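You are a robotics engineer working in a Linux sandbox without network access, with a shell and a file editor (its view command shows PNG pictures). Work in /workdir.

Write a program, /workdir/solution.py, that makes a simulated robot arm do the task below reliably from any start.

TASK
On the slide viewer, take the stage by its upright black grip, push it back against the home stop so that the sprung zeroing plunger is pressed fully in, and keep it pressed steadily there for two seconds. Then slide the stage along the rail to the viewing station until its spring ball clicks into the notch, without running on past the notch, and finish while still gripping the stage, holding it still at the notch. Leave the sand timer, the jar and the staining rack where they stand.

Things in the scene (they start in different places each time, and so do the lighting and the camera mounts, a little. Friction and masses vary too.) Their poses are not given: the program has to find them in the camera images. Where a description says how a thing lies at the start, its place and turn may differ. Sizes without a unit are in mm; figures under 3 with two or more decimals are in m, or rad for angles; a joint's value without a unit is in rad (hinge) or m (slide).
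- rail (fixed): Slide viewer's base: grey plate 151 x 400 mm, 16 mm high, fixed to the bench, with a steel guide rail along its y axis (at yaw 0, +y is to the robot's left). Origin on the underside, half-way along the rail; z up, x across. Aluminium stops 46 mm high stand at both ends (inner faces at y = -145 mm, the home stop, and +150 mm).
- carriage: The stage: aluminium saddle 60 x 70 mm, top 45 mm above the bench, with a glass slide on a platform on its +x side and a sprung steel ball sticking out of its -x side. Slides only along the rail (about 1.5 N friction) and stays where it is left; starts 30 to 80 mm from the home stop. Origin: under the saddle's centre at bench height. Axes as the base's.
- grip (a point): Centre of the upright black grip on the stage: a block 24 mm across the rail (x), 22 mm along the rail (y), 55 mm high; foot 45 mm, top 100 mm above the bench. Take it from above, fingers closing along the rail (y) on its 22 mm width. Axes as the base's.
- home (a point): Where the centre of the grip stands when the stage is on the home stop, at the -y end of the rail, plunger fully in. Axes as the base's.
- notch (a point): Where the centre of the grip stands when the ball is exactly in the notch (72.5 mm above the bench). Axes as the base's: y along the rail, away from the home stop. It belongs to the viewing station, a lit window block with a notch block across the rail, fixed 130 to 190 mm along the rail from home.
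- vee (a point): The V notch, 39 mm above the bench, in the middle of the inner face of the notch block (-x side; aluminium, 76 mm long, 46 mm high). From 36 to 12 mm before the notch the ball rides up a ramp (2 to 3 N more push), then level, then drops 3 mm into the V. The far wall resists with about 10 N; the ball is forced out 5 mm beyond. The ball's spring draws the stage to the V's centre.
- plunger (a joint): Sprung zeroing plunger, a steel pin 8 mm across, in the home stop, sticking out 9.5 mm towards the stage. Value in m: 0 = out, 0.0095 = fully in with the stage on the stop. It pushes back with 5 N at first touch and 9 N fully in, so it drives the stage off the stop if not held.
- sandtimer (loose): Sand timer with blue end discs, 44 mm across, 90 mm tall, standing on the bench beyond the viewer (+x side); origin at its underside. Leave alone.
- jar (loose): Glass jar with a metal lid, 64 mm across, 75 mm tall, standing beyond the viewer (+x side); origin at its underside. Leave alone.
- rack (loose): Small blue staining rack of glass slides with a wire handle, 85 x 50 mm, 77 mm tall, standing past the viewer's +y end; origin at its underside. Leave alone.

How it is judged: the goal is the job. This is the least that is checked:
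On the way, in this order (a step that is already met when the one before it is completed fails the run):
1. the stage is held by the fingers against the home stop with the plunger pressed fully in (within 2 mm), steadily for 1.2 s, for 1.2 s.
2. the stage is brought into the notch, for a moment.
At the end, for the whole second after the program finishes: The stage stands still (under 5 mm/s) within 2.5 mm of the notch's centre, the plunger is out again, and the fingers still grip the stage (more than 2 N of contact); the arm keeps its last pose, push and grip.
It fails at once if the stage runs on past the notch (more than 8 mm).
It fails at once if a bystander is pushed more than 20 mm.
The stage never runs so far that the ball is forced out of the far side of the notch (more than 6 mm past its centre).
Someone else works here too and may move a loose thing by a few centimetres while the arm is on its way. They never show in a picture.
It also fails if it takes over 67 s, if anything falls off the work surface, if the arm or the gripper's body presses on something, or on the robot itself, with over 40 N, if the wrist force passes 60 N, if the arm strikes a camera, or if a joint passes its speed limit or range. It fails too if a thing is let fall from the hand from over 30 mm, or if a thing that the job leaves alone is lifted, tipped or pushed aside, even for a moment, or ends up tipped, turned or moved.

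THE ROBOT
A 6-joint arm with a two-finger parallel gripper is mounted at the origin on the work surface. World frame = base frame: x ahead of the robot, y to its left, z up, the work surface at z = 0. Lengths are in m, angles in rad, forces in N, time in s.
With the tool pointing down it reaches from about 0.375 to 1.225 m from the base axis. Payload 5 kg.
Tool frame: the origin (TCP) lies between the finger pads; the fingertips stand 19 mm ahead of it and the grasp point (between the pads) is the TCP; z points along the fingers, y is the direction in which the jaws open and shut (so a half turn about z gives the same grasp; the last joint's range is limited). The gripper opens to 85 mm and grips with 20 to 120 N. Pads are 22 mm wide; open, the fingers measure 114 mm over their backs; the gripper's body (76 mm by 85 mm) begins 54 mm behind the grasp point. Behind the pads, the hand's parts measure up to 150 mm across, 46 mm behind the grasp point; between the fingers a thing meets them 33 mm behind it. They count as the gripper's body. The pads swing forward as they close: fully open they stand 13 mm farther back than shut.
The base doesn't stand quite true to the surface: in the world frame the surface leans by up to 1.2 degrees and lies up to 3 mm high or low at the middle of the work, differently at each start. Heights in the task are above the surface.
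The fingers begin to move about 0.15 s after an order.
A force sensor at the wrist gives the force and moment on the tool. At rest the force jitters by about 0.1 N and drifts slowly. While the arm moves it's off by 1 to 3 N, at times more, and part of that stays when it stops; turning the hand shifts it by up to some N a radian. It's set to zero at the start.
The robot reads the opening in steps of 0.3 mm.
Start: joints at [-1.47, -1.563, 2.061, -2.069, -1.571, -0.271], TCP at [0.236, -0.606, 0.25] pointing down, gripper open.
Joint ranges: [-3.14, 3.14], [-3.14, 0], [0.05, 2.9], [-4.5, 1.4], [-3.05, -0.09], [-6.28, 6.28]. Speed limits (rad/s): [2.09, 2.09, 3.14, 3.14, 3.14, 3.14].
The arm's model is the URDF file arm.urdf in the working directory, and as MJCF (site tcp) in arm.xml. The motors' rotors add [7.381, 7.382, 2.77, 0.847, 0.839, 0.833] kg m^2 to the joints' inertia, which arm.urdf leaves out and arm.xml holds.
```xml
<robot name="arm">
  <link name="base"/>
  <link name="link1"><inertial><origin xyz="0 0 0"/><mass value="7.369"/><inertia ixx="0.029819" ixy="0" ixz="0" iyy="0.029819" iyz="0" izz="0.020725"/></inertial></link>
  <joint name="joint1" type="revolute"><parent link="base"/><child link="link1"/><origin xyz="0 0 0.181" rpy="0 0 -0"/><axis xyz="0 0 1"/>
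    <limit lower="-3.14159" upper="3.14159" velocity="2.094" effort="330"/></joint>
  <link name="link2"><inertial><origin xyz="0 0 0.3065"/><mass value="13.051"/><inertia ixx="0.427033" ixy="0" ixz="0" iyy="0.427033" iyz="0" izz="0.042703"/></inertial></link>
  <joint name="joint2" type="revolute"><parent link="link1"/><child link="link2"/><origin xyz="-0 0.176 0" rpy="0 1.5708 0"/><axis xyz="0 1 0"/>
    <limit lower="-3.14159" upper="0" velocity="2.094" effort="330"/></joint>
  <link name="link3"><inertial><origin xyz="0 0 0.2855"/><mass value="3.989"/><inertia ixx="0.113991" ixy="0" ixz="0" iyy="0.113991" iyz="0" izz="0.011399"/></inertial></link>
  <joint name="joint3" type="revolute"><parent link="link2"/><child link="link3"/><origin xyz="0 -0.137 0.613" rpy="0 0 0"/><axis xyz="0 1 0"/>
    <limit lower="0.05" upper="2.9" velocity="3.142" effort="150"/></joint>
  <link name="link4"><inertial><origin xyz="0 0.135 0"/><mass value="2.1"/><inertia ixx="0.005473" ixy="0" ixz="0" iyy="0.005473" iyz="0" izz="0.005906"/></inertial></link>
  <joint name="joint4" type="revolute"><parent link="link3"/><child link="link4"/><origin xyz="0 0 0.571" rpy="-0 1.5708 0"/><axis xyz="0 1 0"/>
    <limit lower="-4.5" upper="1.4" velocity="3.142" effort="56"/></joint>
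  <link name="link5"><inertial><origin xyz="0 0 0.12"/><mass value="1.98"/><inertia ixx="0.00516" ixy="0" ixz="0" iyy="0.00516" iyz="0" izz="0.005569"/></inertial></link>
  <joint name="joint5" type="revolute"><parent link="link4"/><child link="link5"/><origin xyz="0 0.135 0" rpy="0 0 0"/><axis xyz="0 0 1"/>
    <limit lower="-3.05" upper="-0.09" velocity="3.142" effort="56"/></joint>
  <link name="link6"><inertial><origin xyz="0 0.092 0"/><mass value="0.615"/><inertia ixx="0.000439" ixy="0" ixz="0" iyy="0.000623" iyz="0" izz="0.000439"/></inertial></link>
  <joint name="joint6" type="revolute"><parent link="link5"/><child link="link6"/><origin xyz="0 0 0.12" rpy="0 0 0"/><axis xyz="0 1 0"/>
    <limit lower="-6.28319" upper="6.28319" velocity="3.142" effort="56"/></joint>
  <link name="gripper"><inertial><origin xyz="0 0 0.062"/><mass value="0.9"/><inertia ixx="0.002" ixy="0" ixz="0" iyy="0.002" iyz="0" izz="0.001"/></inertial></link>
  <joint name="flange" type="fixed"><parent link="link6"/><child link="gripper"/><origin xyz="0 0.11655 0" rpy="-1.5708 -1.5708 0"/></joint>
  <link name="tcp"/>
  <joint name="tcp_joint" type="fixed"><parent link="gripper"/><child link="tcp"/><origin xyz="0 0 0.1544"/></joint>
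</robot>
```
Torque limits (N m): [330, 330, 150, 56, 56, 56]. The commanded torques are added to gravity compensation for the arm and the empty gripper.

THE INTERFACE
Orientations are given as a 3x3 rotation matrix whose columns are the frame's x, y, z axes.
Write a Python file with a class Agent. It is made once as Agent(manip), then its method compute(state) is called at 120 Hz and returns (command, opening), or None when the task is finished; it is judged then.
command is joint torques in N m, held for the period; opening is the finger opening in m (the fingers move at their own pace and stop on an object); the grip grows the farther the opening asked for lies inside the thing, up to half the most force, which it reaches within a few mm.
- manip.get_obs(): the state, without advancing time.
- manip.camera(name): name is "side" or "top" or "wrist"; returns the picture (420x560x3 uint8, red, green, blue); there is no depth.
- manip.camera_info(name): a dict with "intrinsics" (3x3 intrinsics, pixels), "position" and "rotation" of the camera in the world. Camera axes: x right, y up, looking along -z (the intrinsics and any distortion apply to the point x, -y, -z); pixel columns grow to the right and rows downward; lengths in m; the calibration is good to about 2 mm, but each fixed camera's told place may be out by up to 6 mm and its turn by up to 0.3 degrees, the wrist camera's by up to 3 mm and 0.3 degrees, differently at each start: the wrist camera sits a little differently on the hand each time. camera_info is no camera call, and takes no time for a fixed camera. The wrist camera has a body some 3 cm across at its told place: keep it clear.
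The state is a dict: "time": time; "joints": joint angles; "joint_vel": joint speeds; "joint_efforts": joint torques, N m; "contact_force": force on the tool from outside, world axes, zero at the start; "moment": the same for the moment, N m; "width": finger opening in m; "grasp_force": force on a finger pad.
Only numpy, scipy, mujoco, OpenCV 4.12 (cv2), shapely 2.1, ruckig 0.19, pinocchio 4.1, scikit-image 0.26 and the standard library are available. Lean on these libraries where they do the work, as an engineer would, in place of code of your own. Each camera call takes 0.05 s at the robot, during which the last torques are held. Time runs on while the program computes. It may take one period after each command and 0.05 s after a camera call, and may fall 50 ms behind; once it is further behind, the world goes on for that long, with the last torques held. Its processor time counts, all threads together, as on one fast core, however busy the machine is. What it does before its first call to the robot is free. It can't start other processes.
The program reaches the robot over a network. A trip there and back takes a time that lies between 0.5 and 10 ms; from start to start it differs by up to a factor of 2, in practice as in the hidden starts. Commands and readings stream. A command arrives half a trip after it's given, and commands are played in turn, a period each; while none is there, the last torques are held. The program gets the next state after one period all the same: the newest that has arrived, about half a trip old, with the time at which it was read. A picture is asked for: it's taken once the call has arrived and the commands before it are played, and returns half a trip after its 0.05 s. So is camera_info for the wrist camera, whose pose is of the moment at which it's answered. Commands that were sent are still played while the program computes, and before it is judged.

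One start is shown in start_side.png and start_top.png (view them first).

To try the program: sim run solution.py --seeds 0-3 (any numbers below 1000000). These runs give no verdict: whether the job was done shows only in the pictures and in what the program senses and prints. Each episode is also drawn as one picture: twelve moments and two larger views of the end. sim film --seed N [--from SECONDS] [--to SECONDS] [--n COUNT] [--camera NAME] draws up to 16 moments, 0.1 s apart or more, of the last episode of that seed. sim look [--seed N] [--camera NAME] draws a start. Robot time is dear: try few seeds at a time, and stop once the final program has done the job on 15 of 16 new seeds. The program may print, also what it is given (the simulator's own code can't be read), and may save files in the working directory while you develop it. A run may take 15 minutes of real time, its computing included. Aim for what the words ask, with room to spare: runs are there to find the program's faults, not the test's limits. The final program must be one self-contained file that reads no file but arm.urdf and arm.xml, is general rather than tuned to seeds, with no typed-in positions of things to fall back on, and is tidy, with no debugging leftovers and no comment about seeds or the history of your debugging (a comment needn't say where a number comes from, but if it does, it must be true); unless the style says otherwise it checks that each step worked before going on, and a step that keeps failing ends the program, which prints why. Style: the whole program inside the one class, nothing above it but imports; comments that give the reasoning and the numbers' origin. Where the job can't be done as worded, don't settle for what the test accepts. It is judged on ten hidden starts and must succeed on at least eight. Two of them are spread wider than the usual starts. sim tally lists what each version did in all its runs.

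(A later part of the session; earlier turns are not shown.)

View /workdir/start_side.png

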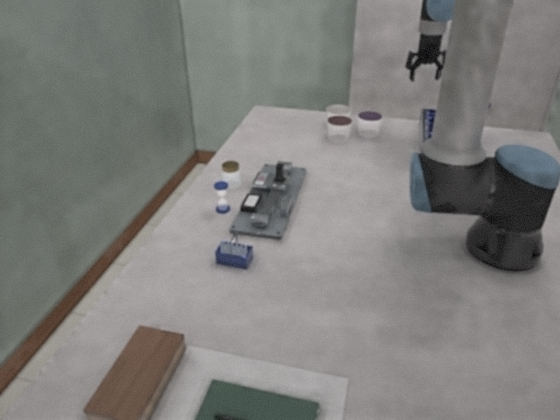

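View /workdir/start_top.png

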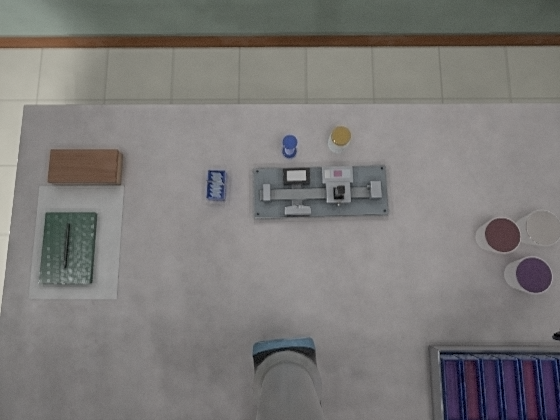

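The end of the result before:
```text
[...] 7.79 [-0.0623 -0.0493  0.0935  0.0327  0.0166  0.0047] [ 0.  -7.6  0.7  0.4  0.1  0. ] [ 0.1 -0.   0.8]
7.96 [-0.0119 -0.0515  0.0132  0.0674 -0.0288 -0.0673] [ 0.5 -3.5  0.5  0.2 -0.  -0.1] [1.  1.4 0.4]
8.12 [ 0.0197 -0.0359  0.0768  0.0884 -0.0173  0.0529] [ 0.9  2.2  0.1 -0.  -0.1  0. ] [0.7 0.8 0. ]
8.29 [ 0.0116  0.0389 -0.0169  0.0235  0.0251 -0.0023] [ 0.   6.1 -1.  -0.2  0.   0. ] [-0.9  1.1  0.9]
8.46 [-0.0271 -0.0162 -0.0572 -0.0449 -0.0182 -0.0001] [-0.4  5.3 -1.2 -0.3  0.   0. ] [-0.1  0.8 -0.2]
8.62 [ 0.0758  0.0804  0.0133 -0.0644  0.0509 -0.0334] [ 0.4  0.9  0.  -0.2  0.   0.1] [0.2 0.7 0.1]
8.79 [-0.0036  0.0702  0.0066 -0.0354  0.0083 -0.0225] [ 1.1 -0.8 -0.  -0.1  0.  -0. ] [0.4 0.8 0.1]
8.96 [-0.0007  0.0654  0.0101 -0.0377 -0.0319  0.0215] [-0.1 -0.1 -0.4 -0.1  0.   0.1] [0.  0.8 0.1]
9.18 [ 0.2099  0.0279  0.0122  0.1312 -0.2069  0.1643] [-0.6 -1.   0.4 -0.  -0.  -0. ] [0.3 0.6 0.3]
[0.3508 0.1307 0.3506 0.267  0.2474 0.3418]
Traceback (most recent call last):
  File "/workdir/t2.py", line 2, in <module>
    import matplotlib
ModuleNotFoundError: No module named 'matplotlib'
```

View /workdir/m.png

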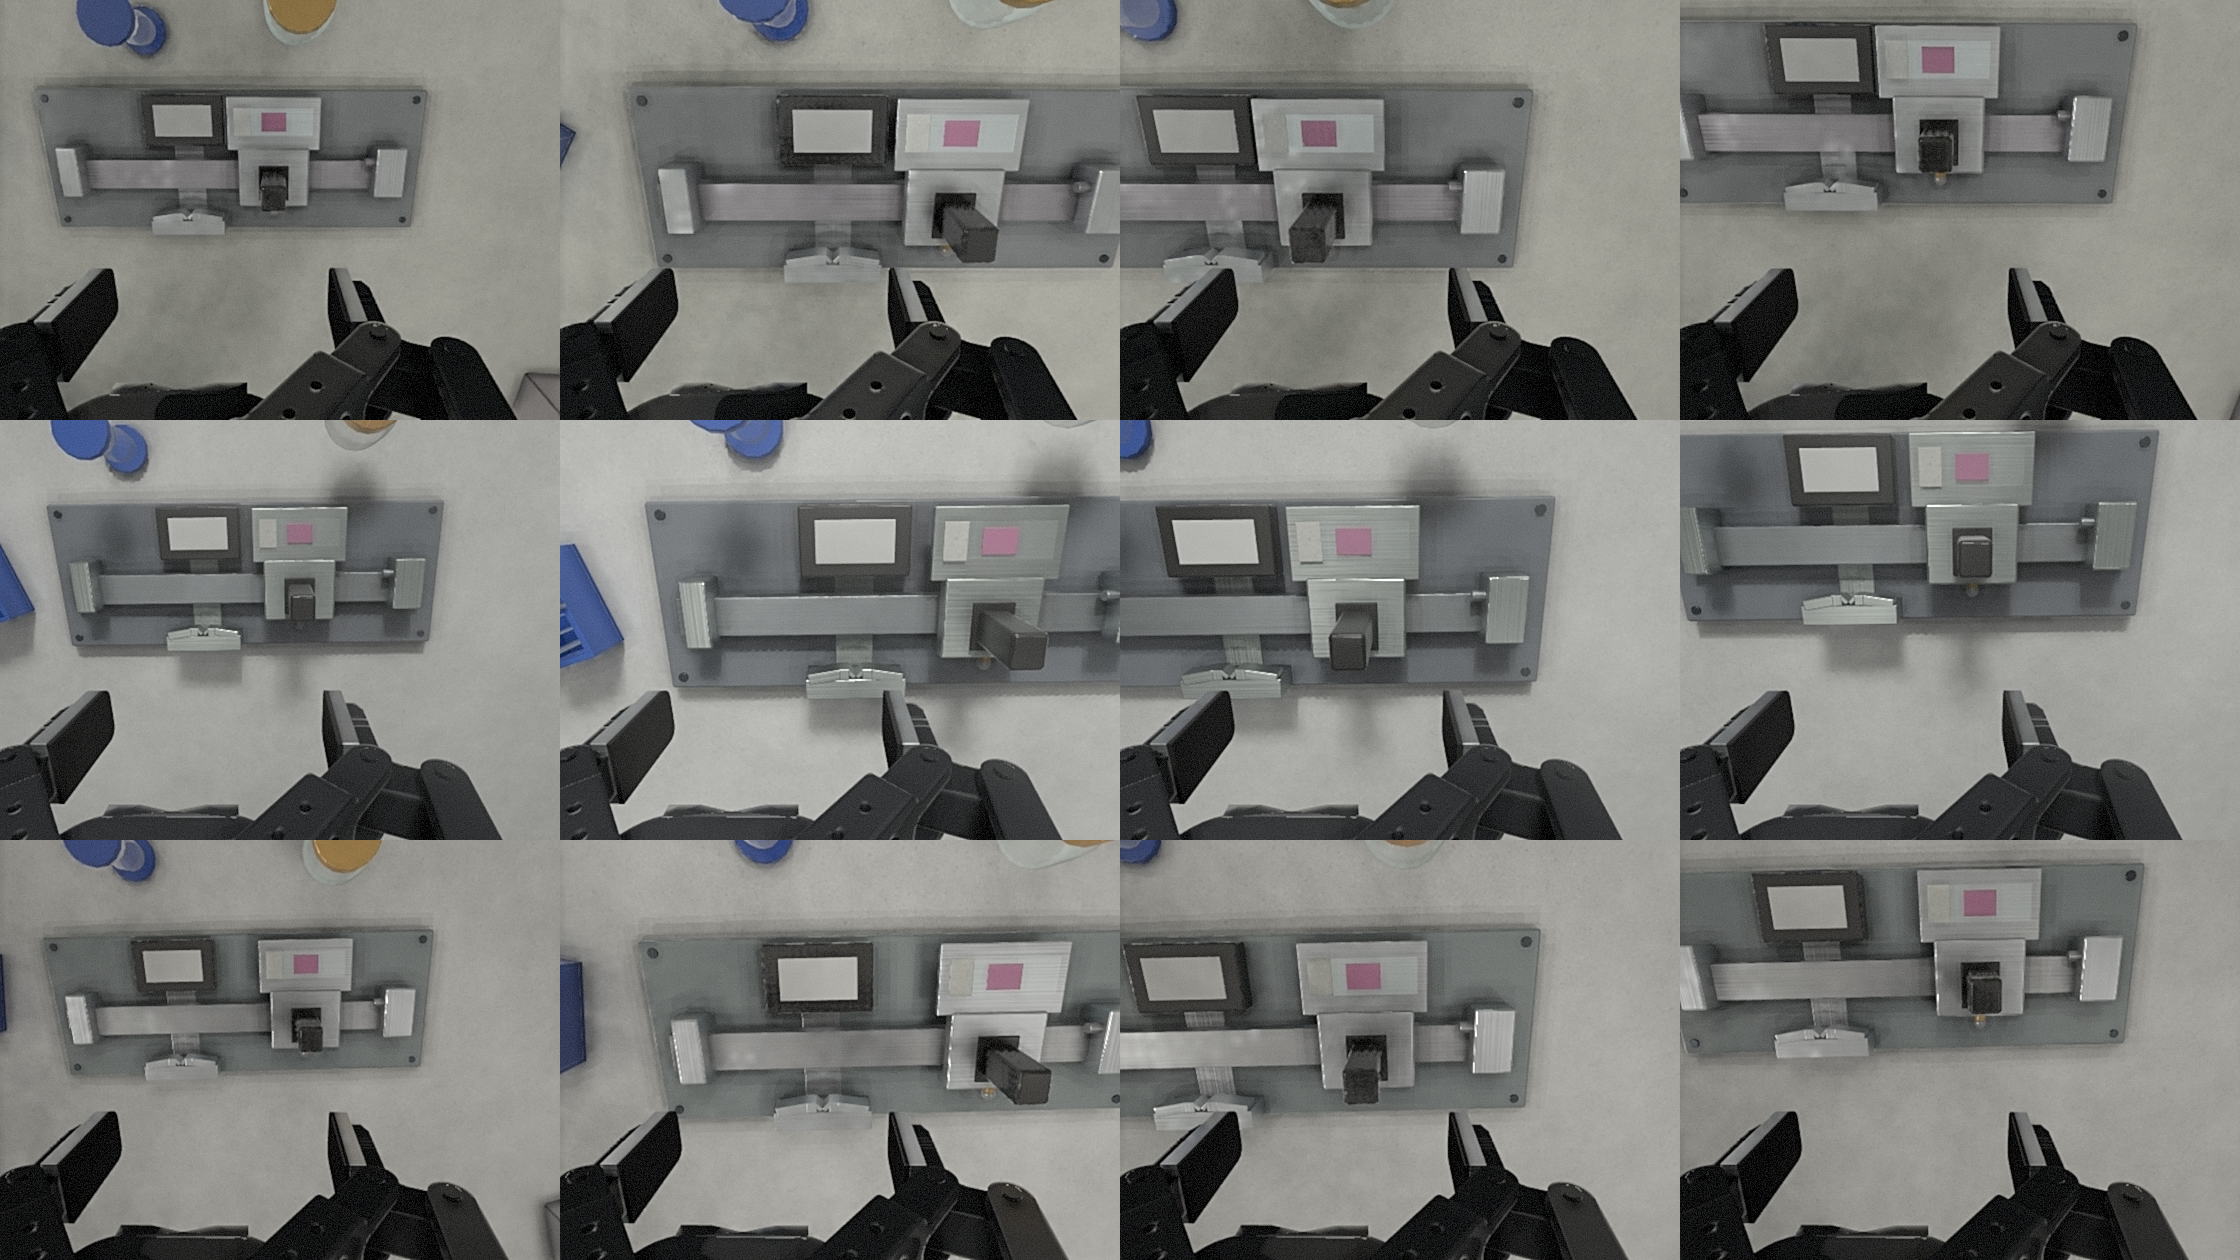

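```bash
cd /workdir; cat > t3.py <<'E'
import numpy as np,cv2,pickle,glob
from scipy.spatial.transform import Rotation as Rot
from scipy.optimize import least_squares
np.set_printoptions(precision=2,suppress=True,linewidth=150)
def proj(P,i):
    u=((P-i['position'])@i['rotation']*[1,-1,-1])@i['intrinsics'].T
    return u[...,:2]/u[...,2:]
# rough clicks in the montage, refined below
C={0:dict(s=[[(44,98),(416,99),(67,219),(402,219)],[(642,100),None,(667,258),(1103,258)],[None,(1518,102),None,(1503,258)],[None,(2122,35),None,(2102,193)]],
 w=[(183,120),(832,131),(1198,131),(1820,59)],p=[(274,122),(962,133),(1318,133),(1938,60)],g=[(273,198),(978,243),(1307,244),(1935,154)]),
1:dict(s=[[(58,514),(433,510),(79,637),(419,633)],[(660,515),None,(683,677),None],[None,(1540,510),None,(1526,672)],[None,(2144,441),(1695,610),(2125,605)]],
 w=[(197,533),(855,542),(1217,542),(1838,469)],p=[(300,533),(1000,542),(1354,542),(1972,467)],g=[(301,606),(1025,651),(1349,652),(1975,559)]),
2:dict(s=[[(53,947),(423,939),(77,1067),(411,1059)],[(653,953),None,(679,1109),None],[None,(1526,941),None,(1512,1098)],[None,(2130,875),(1695,1043),(2113,1033)]],
 w=[(173,966),(818,979),(1185,979),(1809,907)],p=[(306,964),(1004,976),(1363,976),(1980,903)],g=[(310,1037),(1032,1085),(1360,1086),(1985,994)])}
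def scr(g,u):
    x,y=u;P=g[y-7:y+8,x-7:x+8];b=np.median(P);w=np.clip(b-P-.35*(b-P.min()),0,None);Y,X=np.mgrid[-7:8,-7:8];w*=X*X+Y*Y<45
    return np.array([x+(w*X).sum()/w.sum(),y+(w*Y).sum()/w.sum()])
def quad(g,u,th):
    G=cv2.resize(g,None,fx=4,fy=4,interpolation=cv2.INTER_LINEAR);n,l=cv2.connectedComponents((G>th).astype('u1'));m=(l==l[u[1]*4,u[0]*4]).astype('u1')
    c=max(cv2.findContours(m,0,1)[0],key=len)[:,0].astype(float);ce=c.mean(0)
    q=np.array([c[np.argmax(c@d)] for d in [(-1,-1),(1,-1),(1,1),(-1,1)]]);L=[]
    for a,b in zip(q,np.roll(q,-1,0)):
        t=(c-a)@(b-a)/((b-a)@(b-a));dd=np.linalg.norm(c-a-t[:,None]*(b-a),axis=1);v=cv2.fitLine(c[(t>.15)&(t<.85)&(dd<8)].astype('f4'),2,0,.01,.01)[:,0]
        L.append(np.cross([v[2],v[3],1],[v[2]+v[0]*50,v[3]+v[1]*50,1]))
    o=np.array([np.cross(L[k-1],L[k]) for k in range(4)]);o=o[:,:2]/o[:,2:];o+=np.sign(o-ce)*.5
    return (o+.5)/4-.5
def tri(ob):
    r=least_squares(lambda P:np.concatenate([proj(P,i)-u for u,i in ob]),[.55,0,0]);return r.x,abs(r.fun).max()
for k,f in enumerate(sorted(glob.glob('d/w_*'))):
    D=pickle.load(open(f,'rb'));W=D['w'];c=C[k];off=lambda u,j:(u[0]-560*j,u[1]-420*k)
    G=[w[0].mean(2).astype('f4') for w in W]
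    S=[tri([(scr(G[j],off(c['s'][j][n],j)),W[j][1]) for j in range(4) if c['s'][j][n]]) for n in range(4)]
    P=np.array([s[0] for s in S]);o=P.mean(0);y=P[0]+P[2]-P[1]-P[3];y/=np.linalg.norm(y);x=P[0]+P[1]-P[2]-P[3];x-=y*(x@y);x/=np.linalg.norm(x);R=np.c_[x,y,np.cross(x,y)]
    loc=lambda p:(p-o)@R*1e3+[0,0,16]
    print(f,o*1e3,Rot.from_matrix(R).as_euler('xyz',degrees=True),D['c'][0]*1e3)
    for s in S:print(' screw',loc(s[0]),round(s[1],2))
    Q=[quad(G[j],off(c['w'][j],j),(G[j][off(c['w'][j],j)[::-1]]+55)/2) for j in range(4)]
    for n in range(4):
        p,e=tri([(Q[j][n],W[j][1]) for j in range(4)]);print(' win',loc(p),round(e,2))
    K=[cv2.GaussianBlur(w[0][...,0].astype('f4')-w[0][...,1],(0,0),.7) for w in W]
    Q=[quad(K[j],off(c['p'][j],j),K[j][off(c['p'][j],j)[::-1]]/2) for j in range(4)]
    for n in range(4):
        p,e=tri([(Q[j][n],W[j][1]) for j in range(4)]);print(' pink',loc(p),round(e,2))
    p,e=tri([(np.array(off(c['g'][j],j)),W[j][1]) for j in range(4)]);print(' grip',loc(p),e)
    rows=[]
    for j,z in [(0,0),(3,.03)]:
        X,Y=np.meshgrid(np.arange(.1,-.1,-.00025),np.arange(.22,-.22,-.00025),indexing='ij')
        u=proj(np.dstack([X,Y,X*0+z])@R.T+o,W[j][1]).astype('f4');rows.append(cv2.remap(W[j][0],u[...,0],u[...,1],cv2.INTER_CUBIC)[...,::-1])
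    cv2.imwrite(f'o{k}.png',np.vstack(rows))
E
python t3.py
```

View /workdir/o1.png

```text
d/w_0.4887.pk [493.18  17.5   13.99] [ 1.14 -2.84  3.68] [488.72  12.78   0.  ]
 screw [ 65.25 184.24  18.31] 0.19
 screw [  65.11 -187.1    13.69] 0.4
 screw [-65.25 189.65  13.69] 0.3
 screw [ -65.11 -186.79   18.31] 0.38
 win [60.57 76.32 30.18] 0.43
 win [60.61 19.93 30.7 ] 0.26
 win [30.37 19.88 31.65] 0.28
 win [30.12 76.43 30.85] 0.29
 pink [ 54.37 -29.52  40.54] 0.44
 pink [ 54.46 -52.72  41.33] 0.56
 pink [ 37.18 -52.65  41.99] 0.44
 pink [ 37.23 -29.59  41.06] 0.4
 grip [-12.38 -40.44  95.1 ] 0.9356490722364867
d/w_0.5652.pk [579.07  40.83  17.22] [ 0.1   0.72 20.67] [565.23  45.77   0.  ]
 screw [ 65.1  187.86  15.93] 0.06
 screw [  64.63 -187.87   16.07] 0.49
 screw [-65.1  188.05  16.07] 0.08
 screw [ -64.63 -188.04   15.93] 0.12
 win [60.7  73.34 33.08] 0.43
 win [60.89 16.56 33.25] 0.63
 win [30.26 16.66 33.14] 0.3
 win [30.32 73.31 33.38] 0.35
 pink [ 54.17 -41.38  42.23] 0.41
 pink [ 54.3  -64.88  42.8 ] 0.43
 pink [ 36.62 -64.9   42.88] 0.22
 pink [ 36.59 -41.36  42.22] 0.41
 grip [-14.96 -53.39  93.11] 1.9040783173042257
d/w_0.6155.pk [ 615.03 -107.91   11.47] [  0.09  -1.56 -18.54] [ 615.45 -106.61    0.  ]
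 screw [ 66.73 185.98  18.06] 0.18
 screw [  64.78 -189.14   13.94] 0.4
 screw [-66.73 191.61  13.94] 2.29
 screw [ -64.78 -188.44   18.06] 0.26
 win [61.67 90.9  34.32] 0.32
 win [61.43 34.26 33.6 ] 0.34
 win [30.98 34.28 34.92] 0.27
 win [31.39 90.76 35.67] 0.33
 pink [ 54.76 -55.95  42.96] 0.32
 pink [ 54.73 -79.5   43.13] 0.18
 pink [ 37.16 -79.27  43.76] 0.27
 pink [ 37.4  -55.98  43.4 ] 0.41
 grip [-11.23 -67.76  98.32] 1.2796773006260196
```

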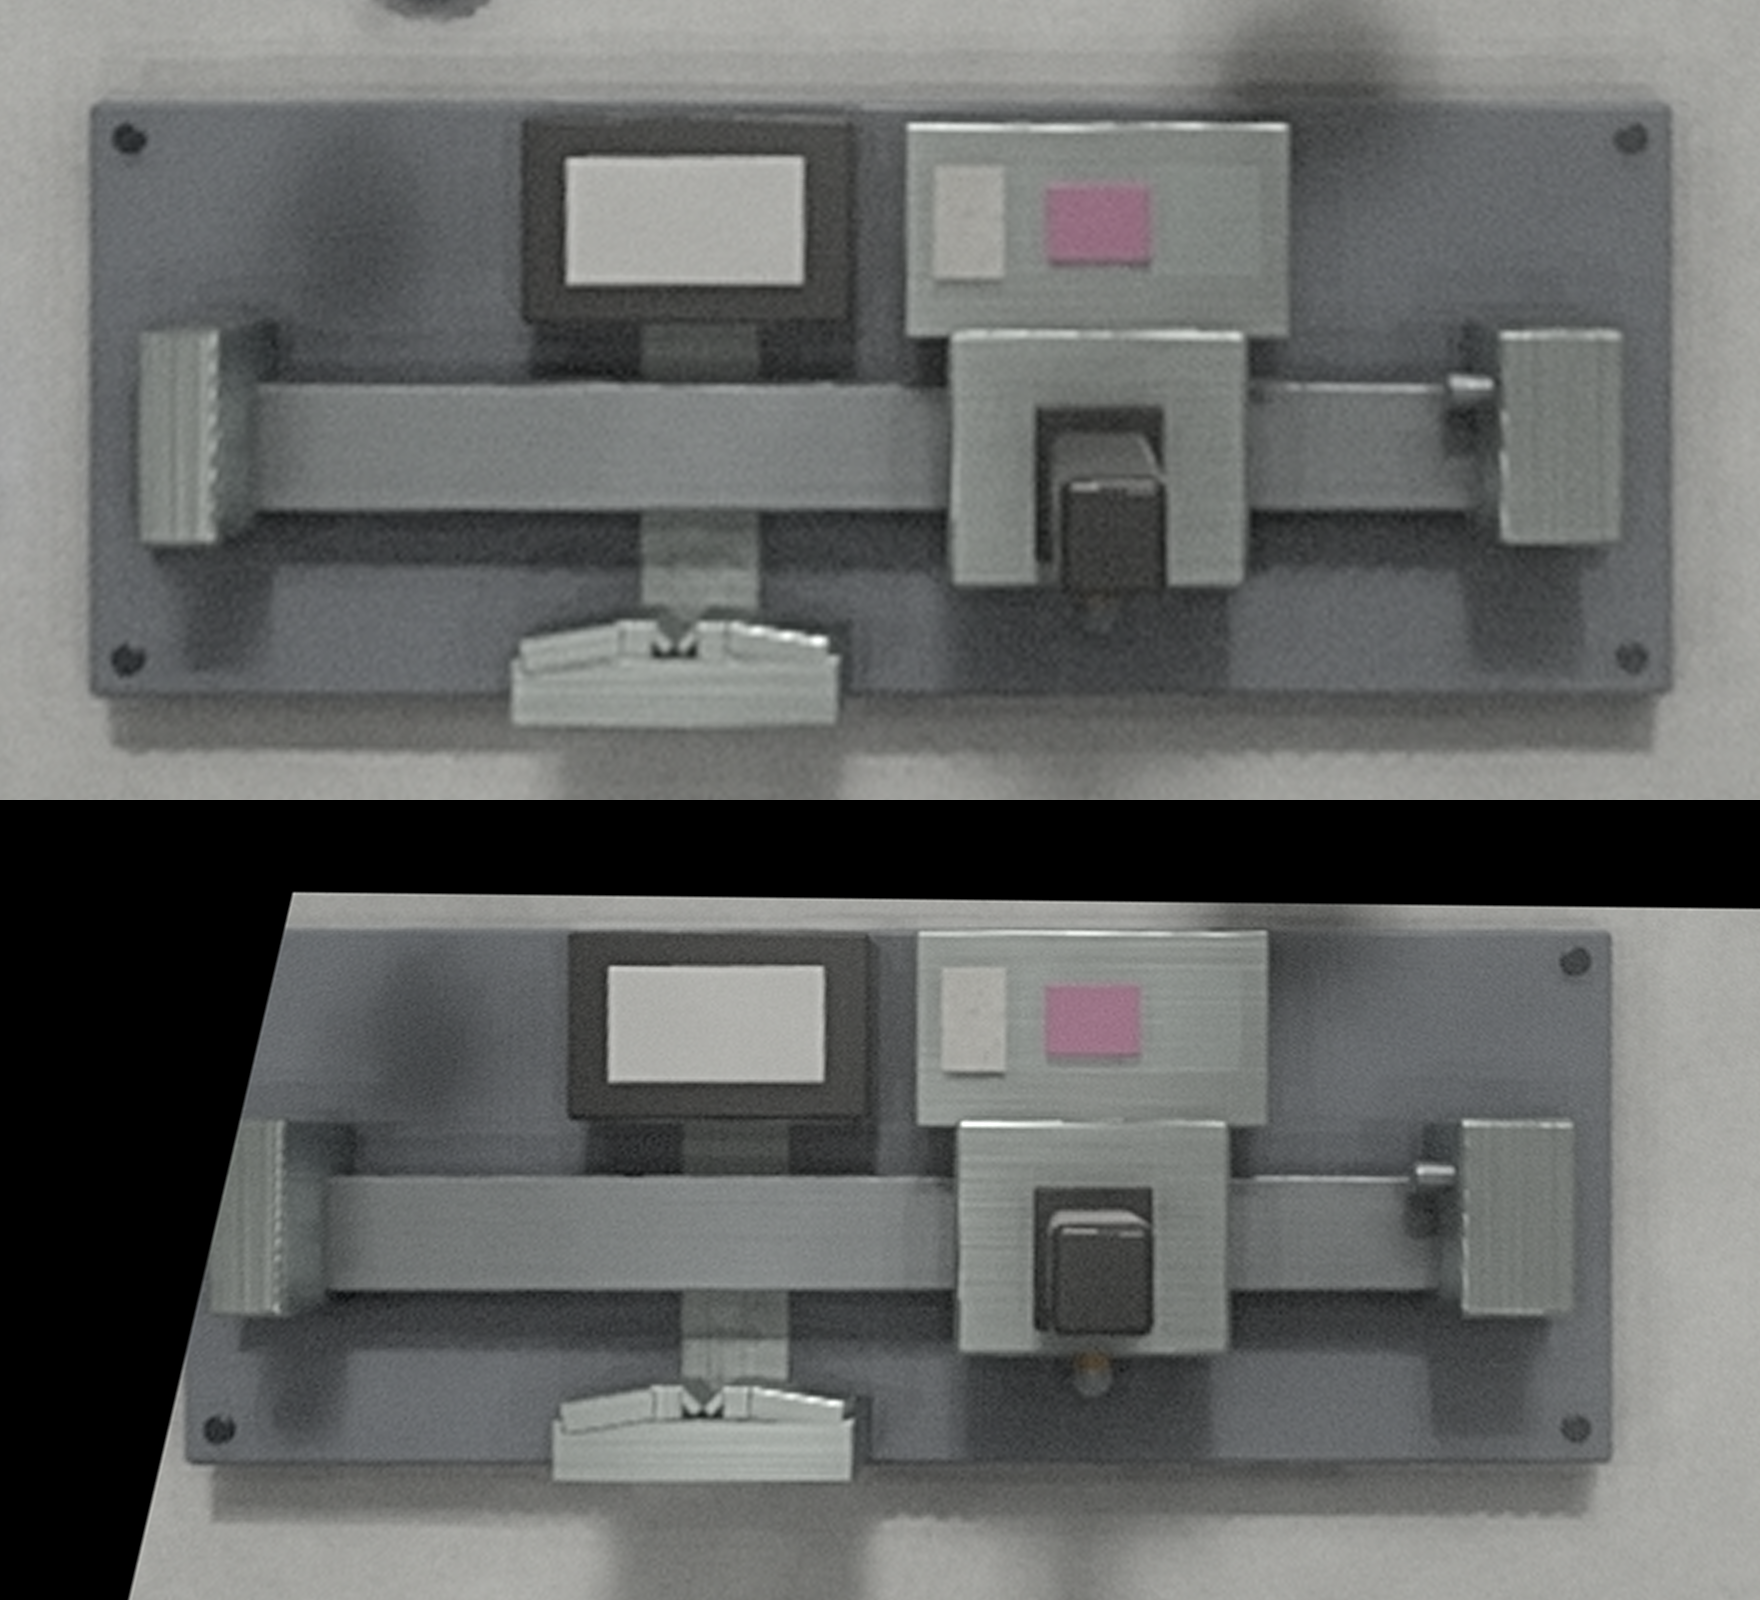

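```bash
cd /workdir; cat > solution.py <<'E'
import itertools
from collections import deque

import cv2
import mujoco
import numpy as np
from ruckig import InputParameter, Ruckig, Trajectory
from scipy.linalg import eigh
from scipy.optimize import least_squares
from scipy.spatial.transform import Rotation


class Agent:
    """Zero the slide viewer's stage on its home stop, then click it into the notch.

    The top camera finds the viewer roughly; the wrist camera then measures the rail, the
    stage and the station to about a millimetre. The rest is done by feel, with the hand
    stiff along the rail and soft across it. Each step is a generator that yields once per
    control period and raises RuntimeError when its check fails.

    Units are m, rad, N and s. "Rail frame" is the task's frame of the viewer's base.
    """

    DT = 1 / 120
    TRIES = 3
    TIME_LIMIT = 64.0  # the task allows 67 s

    # From the task's description, in the rail frame.
    PLATE_HALF = (0.0755, 0.200)
    PLATE_TOP = 0.016
    HOME_Y = -0.110  # the stop's face at -145 mm plus half the 70 mm saddle
    GRIP_WIDTH = 0.022
    # The grip spans 45..100 mm. At 78 mm the fingertips (19 mm ahead) clear the saddle by
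    # 14 mm, and the palm (33 mm behind) clears the grip's top by 11 mm.
    GRASP_Z = 0.078

    # The viewer's own dimensions, triangulated from wrist pictures, in the rail frame.
    PLATE_X = 0.0095  # the plate's centre line lies this far to the +x side of the rail
    SCREWS = np.array([[x, y, 0.017] for x in (0.0745, -0.0555) for y in (0.188, -0.188)])
    SLIDE_X = 0.055  # centre line of both the pink specimen and the lit window
    SPECIMEN_Z = 0.0435  # the specimen is 24 x 18 mm and abreast of the grip
    WINDOW_Z = 0.034  # the window is abreast of the notch, in a black frame 11 mm wide
    WINDOW_HALF = (0.015, 0.028)
    PLATFORM_HALF = 0.045  # half the length of the stage's platform

    # The hand's axes in the rail frame: pointing down, jaws along the rail, and the wrist
    # camera on the +x side, which is the turn nearest to the arm's start.
    HAND = np.diag([1.0, -1.0, -1.0])

    # Stiffness along (N/m) and about (N m/rad) the rail's x, y, z. FIRM keeps the fastest
    # mode near 25 rad/s, slow enough for a 10 ms network trip. In GUIDED the rail leads the
    # hand: an error of 2 mm across it costs 1 N. LOOSE also lets the V centre the stage.
    FIRM = np.array([4000.0, 4000.0, 4000.0, 200.0, 200.0, 200.0])
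    GUIDED = np.array([500.0, 4000.0, 500.0, 100.0, 40.0, 40.0])
    LOOSE = np.array([500.0, 300.0, 500.0, 100.0, 40.0, 40.0])
    DAMPING_RATIO = 0.8

    OPEN = 0.060  # 19 mm of room on either side of the grip
    SHUT = 0.012  # 10 mm inside the grip, which gives the full squeeze
    PRESS = 18.0  # 9 N of plunger and 1.5 N of friction, with room for both to vary
    HOLD_TIME = 2.5  # two seconds are asked for

    def __init__(self, manip):
        cv2.setNumThreads(1)
        self.manip = manip
        self.model = mujoco.MjModel.from_xml_path("arm.xml")
        self.model.opt.gravity[:] = 0  # the robot compensates gravity itself
        self.data = mujoco.MjData(self.model)
        self.origin, self.axes = np.zeros(3), np.eye(3)  # the rail frame, once it is found
        self.stiffness = self.FIRM
        self.opening = 0.085
        self.force_zero = np.zeros(3)
        self.forces = deque(maxlen=6)  # 0.05 s of readings, to average out the jitter
        self.sense(manip.get_obs())
        self.ref_pos, self.ref_rot = self.pos.copy(), self.rot.copy()
        self.ref_vel, self.ref_acc = np.zeros(6), np.zeros(6)
        self.job = self.run()

    def compute(self, state):
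        self.sense(state)
        try:
            self.require(state["time"] < self.TIME_LIMIT, "out of time")
            next(self.job)
        except StopIteration:
            return None
        except RuntimeError as reason:
            print(f"Stopped, the job is not done: {reason}")
            return None
        return self.torques(), self.opening

    # ------------------------------------------------------------------ the job

    def run(self):
        yield from self.attempt(self.locate)
        yield from self.attempt(self.grasp)
        yield from self.attempt(self.press_home)
        yield from self.attempt(self.click_in)

    def attempt(self, step):
        """Run a step until its checks pass; end the job if it keeps failing."""
        for tried in range(self.TRIES):
            try:
                return (yield from step(tried))
            except RuntimeError as reason:
                print(f"{step.__name__}, try {tried + 1}: {reason}")
                self.ref_vel, self.ref_acc = np.zeros(6), np.zeros(6)
                yield from self.wait(0.3)
        raise RuntimeError(f"{step.__name__} failed {self.TRIES} times")

    @staticmethod
    def require(condition, complaint):
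        if not condition:
            raise RuntimeError(complaint)

    def locate(self, tried):
        """Find the rail frame, the stage and the notch."""
        if tried == 0:
            self.sightings = yield from self.search_bench(*self.picture("top"))
        # A second try looks at the same place from elsewhere, for other glints and shadows;
        # a third turns to the next likeliest place on the bench.
        self.origin, self.axes = self.sightings[tried // 2]
        shift = np.array([0.03 * (tried % 2), 0.0, 0.0])
        # The camera sits 24 mm to the -y side of the hand. From 0.27 m it sees the plate with
        # 0.1 m to spare at each end; the closer second look is finer and checks the first.
        looks = []
        for height in (0.27, 0.21):
            yield from self.move(shift + [0.0, 0.024, height], 0.4, swing=not looks)
            yield from self.wait(0.3)
            image, camera = self.picture("wrist")
            self.fit_rail(image, camera)
            yield
            self.stage_y = self.find_stage(image, camera)
            self.notch_y = self.find_notch(image, camera)
            looks.append([self.stage_y, self.notch_y])
        self.require(np.ptp(looks, axis=0).max() < 0.002, "the two wrist pictures disagree")

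    def grasp(self, tried):
        """Come down over the grip and close on it."""
        if tried:
            self.opening = 0.085
            yield from self.wait(0.8)
            self.stiffness = self.FIRM
            yield from self.move(self.local(self.pos) * [1, 1, 0] + [0, 0, 0.27], 0.1)
            yield from self.locate(1)
        self.opening = self.OPEN
        yield from self.move([0.0, self.stage_y, 0.14], 0.2)  # fingertips 21 mm over the grip
        yield from self.tare()
        # 8 N is well above the 3 N that the sensor may be off while the arm moves.
        blocked = yield from self.move([0.0, self.stage_y, self.GRASP_Z], 0.05,
                                       until=lambda: np.linalg.norm(self.force()) > 8.0)
        self.require(not blocked, "the fingers met something on the way down")
        yield from self.tare()
        self.stiffness = self.GUIDED
        self.opening = self.SHUT
        yield from self.wait(1.2)
        self.check_grip()

    def press_home(self, tried):
        """Push the stage onto the home stop and hold it there."""
        yield from self.slide(self.HOME_Y + 0.016, 0.04)
        yield from self.slide(self.HOME_Y - 0.012, 0.008, until=lambda: self.push() < -self.PRESS)
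        yield from self.wait(self.HOLD_TIME)

    def click_in(self, tried):
        yield from self.slide(self.notch_y - 0.040, 0.05)
        yield from self.wait(0.5)
        yield from self.slide(self.notch_y - 0.012, 0.02)
        yield from self.slide(self.notch_y + 0.002, 0.005)
        yield from self.wait(0.5)
        yield from self.slide(self.notch_y - 0.002, 0.005)
        yield from self.wait(0.5)
        yield from self.slide(self.notch_y, 0.005)
        self.stiffness = self.LOOSE
        yield from self.wait(1.0)

    def check_grip(self):
        width, squeeze = self.state["width"], self.state["grasp_force"]
        self.require(abs(width - self.GRIP_WIDTH) < 0.004 and squeeze > 10.0,
                     f"not holding the grip (opening {width * 1e3:.1f} mm, {squeeze:.0f} N)")

    # ------------------------------------------------------------------ seeing

    def picture(self, name):
        return self.manip.camera(name).astype(np.float32), self.manip.camera_info(name)

    @staticmethod
    def project(points, camera):
        rays = (points - camera["position"]) @ camera["rotation"] * [1, -1, -1]
        pixels = rays @ camera["intrinsics"].T
        return pixels[..., :2] / pixels[..., 2:]

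    @staticmethod
    def grid(half_x, half_y, step):
        """Points of a level rectangle about the origin; rows run along x, columns along y."""
        x, y = (np.arange(-n, n + 1) * step for n in (round(half_x / step), round(half_y / step)))
        return np.stack(np.meshgrid(x, y, [0.0], indexing="ij"), axis=-1)[:, :, 0]

    def rectify(self, image, camera, points):
        """Resample a picture on a flat grid of world points."""
        corners = points[[0, 0, -1, -1], [0, -1, 0, -1]]
        rows, columns = points.shape[:2]
        cells = np.float32([[0, 0], [columns - 1, 0], [0, rows - 1], [columns - 1, rows - 1]])
        warp = cv2.getPerspectiveTransform(cells, np.float32(self.project(corners, camera)))
        return cv2.warpPerspective(image, warp, (columns, rows), borderMode=cv2.BORDER_REPLICATE,
                                   flags=cv2.INTER_LINEAR | cv2.WARP_INVERSE_MAP)

    @staticmethod
    def log_grey(image):
        """In the logarithm a shadow shifts the grey levels but leaves the contrasts alone."""
        return np.log(cv2.cvtColor(image, cv2.COLOR_RGB2GRAY) + 10.0)

    @staticmethod
    def match(view, template):
        """Normalised correlation with the template centred on each cell of the view."""
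        score = cv2.matchTemplate(view, np.float32(template), cv2.TM_CCOEFF_NORMED)
        return np.pad(score, [(n // 2, n // 2) for n in template.shape], constant_values=-1)

    def search_bench(self, image, camera):
        """The two likeliest rail frames in the top picture, good to about 10 mm and 2 degrees."""
        step = 0.005
        # The viewer is a dark plate on a pale bench, with a pale rail and stops on it.
        x, y, _ = np.moveaxis(self.grid(0.105, 0.220, step), -1, 0)
        plate = (abs(x - self.PLATE_X) < self.PLATE_HALF[0]) & (abs(y) < self.PLATE_HALF[1])
        rail = (abs(x) < 0.015) & (abs(y) < 0.170)
        template = 1.0 - plate + 0.8 * rail
        # The stage and the station may be anywhere along the middle, so that part is neutral.
        template[plate & ~rail & (y > -0.120) & (y < 0.110)] = 0.4
        grey = cv2.GaussianBlur(self.log_grey(image), (0, 0), 0.7)
        area = self.grid(0.45, 0.60, step)
        found = []
        for yaw in np.radians(np.arange(-70, 71, 2)):  # the rail's +y points to the robot's left
            axes = Rotation.from_euler("z", yaw).as_matrix()
            points = area @ axes.T + [0.65, 0.0, self.PLATE_TOP]  # the bench ahead of the arm
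            score = self.match(self.rectify(grey, camera, points), template)
            best = np.unravel_index(score.argmax(), score.shape)
            origin = points[best] * [1, 1, 0]
            if 0.375 < np.linalg.norm(origin) < 1.1:  # only what the arm can work on
                found.append((score[best], origin, axes))
            yield
        self.require(found, "no viewer in the top picture")
        found.sort(key=lambda entry: -entry[0])
        others = [entry for entry in found if np.linalg.norm(entry[1] - found[0][1]) > 0.03]
        self.dbg = [found[0][0], (others or found)[0][0]]
        return [found[0][1:], (others or found)[0][1:]]

    def screw_candidates(self, grey, camera, screw):
        """World points of the three most screw-like spots within 30 mm of where one should be."""
        step = 0.0005
        # The heads are dark discs 8 mm across, with plain plate for 3 mm around them.
        template = np.linalg.norm(self.grid(0.006, 0.006, step), axis=-1) > 0.004
        points = self.world(self.grid(0.036, 0.036, step) + screw)
        score = self.match(self.rectify(grey, camera, points), template)
        peaks = np.argwhere((score == cv2.dilate(score, np.ones((13, 13)))) & (score > 0.45))
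        return [points[tuple(peak)] for peak in sorted(peaks, key=lambda p: -score[tuple(p)])[:3]]

    def fit_rail(self, image, camera):
        """Refine the rail frame from the four screws in the plate's corners."""
        grey = self.log_grey(image)
        candidates = [self.screw_candidates(grey, camera, screw) for screw in self.SCREWS]
        self.require(all(candidates), "a corner screw of the plate is not in sight")

        def misshape(spots):
            spans = [np.linalg.norm(p[:, None] - p, axis=-1) for p in (np.array(spots), self.SCREWS)]
            return abs(spans[0] - spans[1]).max()

        pixels = self.project(np.array(min(itertools.product(*candidates), key=misshape)), camera)

        def residuals(pose):
            screws = Rotation.from_euler("xyz", pose[3:]).apply(self.SCREWS) + pose[:3]
            # The bench leans by 1.2 degrees at most: 0.02 rad of lean counts as 0.4 pixel.
            return np.append(self.project(screws, camera) - pixels, 20.0 * pose[3:5])

        guess = np.append(self.origin, Rotation.from_matrix(self.axes).as_euler("xyz"))
        fit = least_squares(residuals, guess, method="lm")
        self.dbg = abs(fit.fun[:8]).max()
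        self.require(abs(fit.fun).max() < 1.2 and abs(fit.x[2]) < 0.015,
                     "the spots taken for screws do not fit the plate")
        self.origin, self.axes = fit.x[:3], Rotation.from_euler("xyz", fit.x[3:]).as_matrix()

    def scan_rail(self, image, camera, template, height, y_range):
        """Slide a template (0.5 mm cells) along the slide's line; return its best y and score."""
        points = self.grid(0.028, 0.170, 0.0005) + [self.SLIDE_X, 0.0, height]
        score = self.match(self.rectify(image, camera, self.world(points)), template)
        middle = len(score) // 2
        along = score[middle - 4:middle + 5].max(axis=0)  # 2 mm of play across the rail
        y = points[0, :, 1]
        along[(y < y_range[0]) | (y > y_range[1])] = -1
        return y[along.argmax()], along.max()

    def find_stage(self, image, camera):
        """The stage's y, from the pink specimen: the only coloured thing on the viewer."""
        x, y, _ = np.moveaxis(self.grid(0.014, 0.017, 0.0005), -1, 0)
        template = (abs(x) < 0.009) & (abs(y) < 0.012)
        pink = (image[..., 0] - image[..., 1]) / (image.sum(axis=-1) + 30.0)
        stage_y, score = self.scan_rail(pink, camera, template, self.SPECIMEN_Z,
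                                        (self.HOME_Y, 0.05))
        self.dbg = score
        self.require(score > 0.6, "the specimen on the stage is not in sight")
        return stage_y

    def find_notch(self, image, camera):
        """The notch's y, from the lit window's far end; the stage may hide its near end."""
        x, y, _ = np.moveaxis(self.grid(0.022, 0.009, 0.0005), -1, 0)
        template = (abs(x) < self.WINDOW_HALF[0]) * (0.5 - 0.5 * np.sign(y))
        # The platform's own pale end looks much the same, so the search starts beyond it.
        beyond_stage = self.stage_y + self.PLATFORM_HALF + 0.008
        end_y, score = self.scan_rail(image.mean(axis=-1), camera, template, self.WINDOW_Z,
                                      (beyond_stage, 0.15))
        self.dbg = score
        self.require(score > 0.75, "the lit window is not in sight")
        return end_y - self.WINDOW_HALF[1]

    # ------------------------------------------------------------------ feeling

    def sense(self, state):
        self.state = state
        self.data.qpos[:], self.data.qvel[:] = state["joints"], state["joint_vel"]
        mujoco.mj_forward(self.model, self.data)
        tcp = self.data.site("tcp")
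        self.pos, self.rot = tcp.xpos.copy(), tcp.xmat.reshape(3, 3).copy()
        self.forces.append(np.array(state["contact_force"]))

    def world(self, points):
        return np.asarray(points) @ self.axes.T + self.origin

    def local(self, points):
        return (points - self.origin) @ self.axes

    def force(self):
        """Force on the hand in the rail frame."""
        return (np.mean(self.forces, axis=0) - self.force_zero) @ self.axes

    def push(self):
        """How hard the hand pushes the stage towards +y."""
        return -self.force()[1]

    def tare(self):
        """Zero the force at rest, as each move leaves an offset in the sensor."""
        yield from self.wait(0.3)
        self.force_zero = np.mean(self.forces, axis=0)

    # ------------------------------------------------------------------ moving

    def wait(self, seconds):
        for _ in range(round(seconds / self.DT)):
            yield

    def slide(self, y, speed, until=None):
        return (yield from self.move([0.0, y, self.GRASP_Z], speed, until))

    def move(self, target, speed, until=None, swing=False):
        """Lead the hand to a point of the rail frame; return True if `until` cut it short.

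        The path is straight, or with `swing` an arc about the base, which keeps a long move
        out of the space next to the base that the arm cannot reach.
        """
        start, end, start_rot = self.ref_pos, self.world(target), self.ref_rot
        turn = Rotation.from_matrix(self.axes @ self.HAND @ start_rot.T).as_rotvec()
        # A radian of turn counts as 0.4 m of travel, so the wrist turns at 1 rad/s at most.
        length = max(np.linalg.norm(end - start), 0.4 * np.linalg.norm(turn), 1e-6)
        limits, profile = InputParameter(1), Trajectory(1)
        limits.target_position, limits.max_velocity = [length], [speed]
        limits.max_acceleration, limits.max_jerk = [0.6], [3.0]  # gentle: 0.2 s to full push
        Ruckig(1).calculate(limits, profile)
        first, last = complex(*start[:2]), complex(*end[:2])
        for tick in range(1, int(profile.duration / self.DT) + 3):
            if until and until():
                self.ref_vel, self.ref_acc = np.zeros(6), np.zeros(6)
                return True
            share = profile.at_time(min(tick * self.DT, profile.duration))[0][0] / length
            pos = start + share * (end - start)
            if swing:
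                spiral = first * (last / first) ** share
                pos[:2] = spiral.real, spiral.imag
            rot = Rotation.from_rotvec(share * turn).as_matrix() @ start_rot
            vel = self.offset(self.ref_pos, self.ref_rot, pos, rot) / self.DT
            self.ref_acc = (vel - self.ref_vel) / self.DT
            self.ref_pos, self.ref_rot, self.ref_vel = pos, rot, vel
            yield
        self.ref_vel, self.ref_acc = np.zeros(6), np.zeros(6)
        return False

    @staticmethod
    def offset(pos, rot, to_pos, to_rot):
        return np.append(to_pos - pos, Rotation.from_matrix(to_rot @ rot.T).as_rotvec())

    def torques(self):
        """Cartesian impedance: a damped spring between the hand and its reference pose."""
        model, data, site = self.model, self.data, self.model.site("tcp")
        jac, jac_rate, inverse = np.zeros((6, 6)), np.zeros((6, 6)), np.zeros((6, 6))
        mujoco.mj_jacSite(model, data, jac[:3], jac[3:], site.id)
        mujoco.mj_jacDot(model, data, jac_rate[:3], jac_rate[3:], self.pos, site.bodyid[0])
        mujoco.mj_solveM(model, data, inverse, jac)
        inertia = np.linalg.inv(inverse @ jac.T)
        frame = np.kron(np.eye(2), self.axes)
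        spring = frame @ np.diag(self.stiffness) @ frame.T
        # Every mode of the spring and the arm's inertia gets the same damping ratio.
        squares, modes = eigh(spring, inertia)
        momenta = inertia @ modes
        damper = momenta @ np.diag(2 * self.DAMPING_RATIO * np.sqrt(squares)) @ momenta.T
        wrench = (spring @ self.offset(self.pos, self.rot, self.ref_pos, self.ref_rot)
                  + damper @ (self.ref_vel - jac @ data.qvel)
                  + inertia @ (self.ref_acc - jac_rate @ data.qvel))
        self.wmax = np.sqrt(squares[-1])
        return jac.T @ wrench + data.qfrc_bias
E
cat > off.py <<'E'
import numpy as np,pickle,glob,time,cv2
from solution import Agent
from scipy.spatial.transform import Rotation as Rot
np.set_printoptions(precision=2,suppress=True,linewidth=150)
class M:
    def get_obs(s): return dict(joints=np.array([-1.47,-1.563,2.061,-2.069,-1.571,-.271]),joint_vel=np.zeros(6),contact_force=np.zeros(3),time=0)
def drain(g):
    try:
        while 1: next(g)
    except StopIteration as e: return e.value
if __name__=='__main__':
  A=Agent(M());A.torques();print(A.wmax)
  for f in sorted(glob.glob('d/w_*')):
    D=pickle.load(open(f,'rb'));t=time.process_time()
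    S=drain(A.search_bench(D['top'][0].astype('f4'),D['top'][1]));print(f,A.dbg,S[0][0]*1e3,Rot.from_matrix(S[0][1]).as_euler('xyz',degrees=True),time.process_time()-t)
    A.origin,A.axes=S[0];im,c,q=D['w'][0];im=im.astype('f4');t=time.process_time()
    A.fit_rail(im,c);print(A.dbg,A.origin*1e3,Rot.from_matrix(A.axes).as_euler('xyz',degrees=True),time.process_time()-t)
    for im,c,q in D['w']:
        im=im.astype('f4');t=time.process_time();A.stage_y=A.find_stage(im,c);a=A.dbg;n=A.find_notch(im,c);print(A.stage_y,a,n,A.dbg,time.process_time()-t)
    s=M().get_obs();s['joints']=q;A.sense(s);t=time.process_time();A.torques();print(A.wmax,time.process_time()-t)
  for i in range(1,7):
    S=drain(A.search_bench(cv2.imread(f'pics/look_{i}.png')[...,::-1].astype('f4'),D['top'][1]));print(A.dbg,S[0][0],S[1][0],Rot.from_matrix(S[0][1]).as_euler('xyz',degrees=True))
E
python off.py
```

```text
29.849882696969807
d/w_0.4887.pk [np.float32(0.48902065), np.float32(0.3990617)] [483.66  13.43   0.  ] [0. 0. 4.] 0.19242538199999992
0.07077151877095389 [483.84  18.86  -4.35] [ 0.43 -1.03  3.76] 0.012180327000000046
-0.043000000000000003 0.94248974 0.047 0.979489 0.01955639600000003
-0.044 0.955265 0.0465 0.9607006 0.019865618999999946
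-0.043000000000000003 0.95720226 0.047 0.9774662 0.01976816700000006
-0.043000000000000003 0.95787144 0.0465 0.9785995 0.02014016299999999
30.04404543281764 0.0008399719999998556
d/w_0.5652.pk [np.float32(0.5393776), np.float32(0.39789927)] [564.98  43.55   0.  ] [ 0.  0. 20.] 0.16969935299999994
0.10859328083222408 [570.32  36.96   0.05] [ 0.59  0.98 20.63] 0.01679108600000001
-0.052000000000000005 0.9307511 0.0465 0.97649586 0.026175832000000065
-0.0525 0.94095725 0.046 0.98225015 0.025942857999999847
-0.052000000000000005 0.9496599 0.0465 0.9765301 0.02596731799999996
-0.0525 0.94446576 0.046 0.9790293 0.026038570999999955
30.223811044195063 0.0009734100000000634
d/w_0.6155.pk [np.float32(0.53144515), np.float32(0.45335934)] [ 610.67 -108.06    0.  ] [  0.   0. -20.] 0.21464898600000004
0.08365701822468452 [ 606.47 -105.89   -4.05] [  0.58   0.22 -18.77] 0.016519506000000073
-0.0665 0.94119364 0.0645 0.97368205 0.025930781000000014
-0.067 0.95732933 0.0645 0.96844304 0.025610935999999862
-0.066 0.9564926 0.065 0.9781916 0.026290182999999967
-0.0665 0.95671296 0.0645 0.97902983 0.025097048999999982
30.252206394793415 0.0008965249999999259
[np.float32(0.5373231), np.float32(0.39519796)] [0.57 0.03 0.  ] [0.51 0.14 0.  ] [ 0.  0. 22.]
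[np.float32(0.53144515), np.float32(0.45335934)] [ 0.61 -0.11  0.  ] [ 1.01 -0.23  0.  ] [  0.   0. -20.]
[np.float32(0.46654272), np.float32(0.39814514)] [ 0.51 -0.02  0.  ] [0.5  0.13 0.  ] [0. 0. 4.]
[np.float32(0.46914536), np.float32(0.46800256)] [ 0.98 -0.34  0.  ] [ 0.5  -0.03  0.  ] [ 0.  0. -2.]
[np.float32(0.5260556), np.float32(0.39045796)] [0.49 0.08 0.  ] [0.51 0.24 0.  ] [ 0.  0. -8.]
[np.float32(0.55554014), np.float32(0.42874226)] [0.56 0.   0.  ] [0.56 0.15 0.  ] [ 0.  0. -6.]
```

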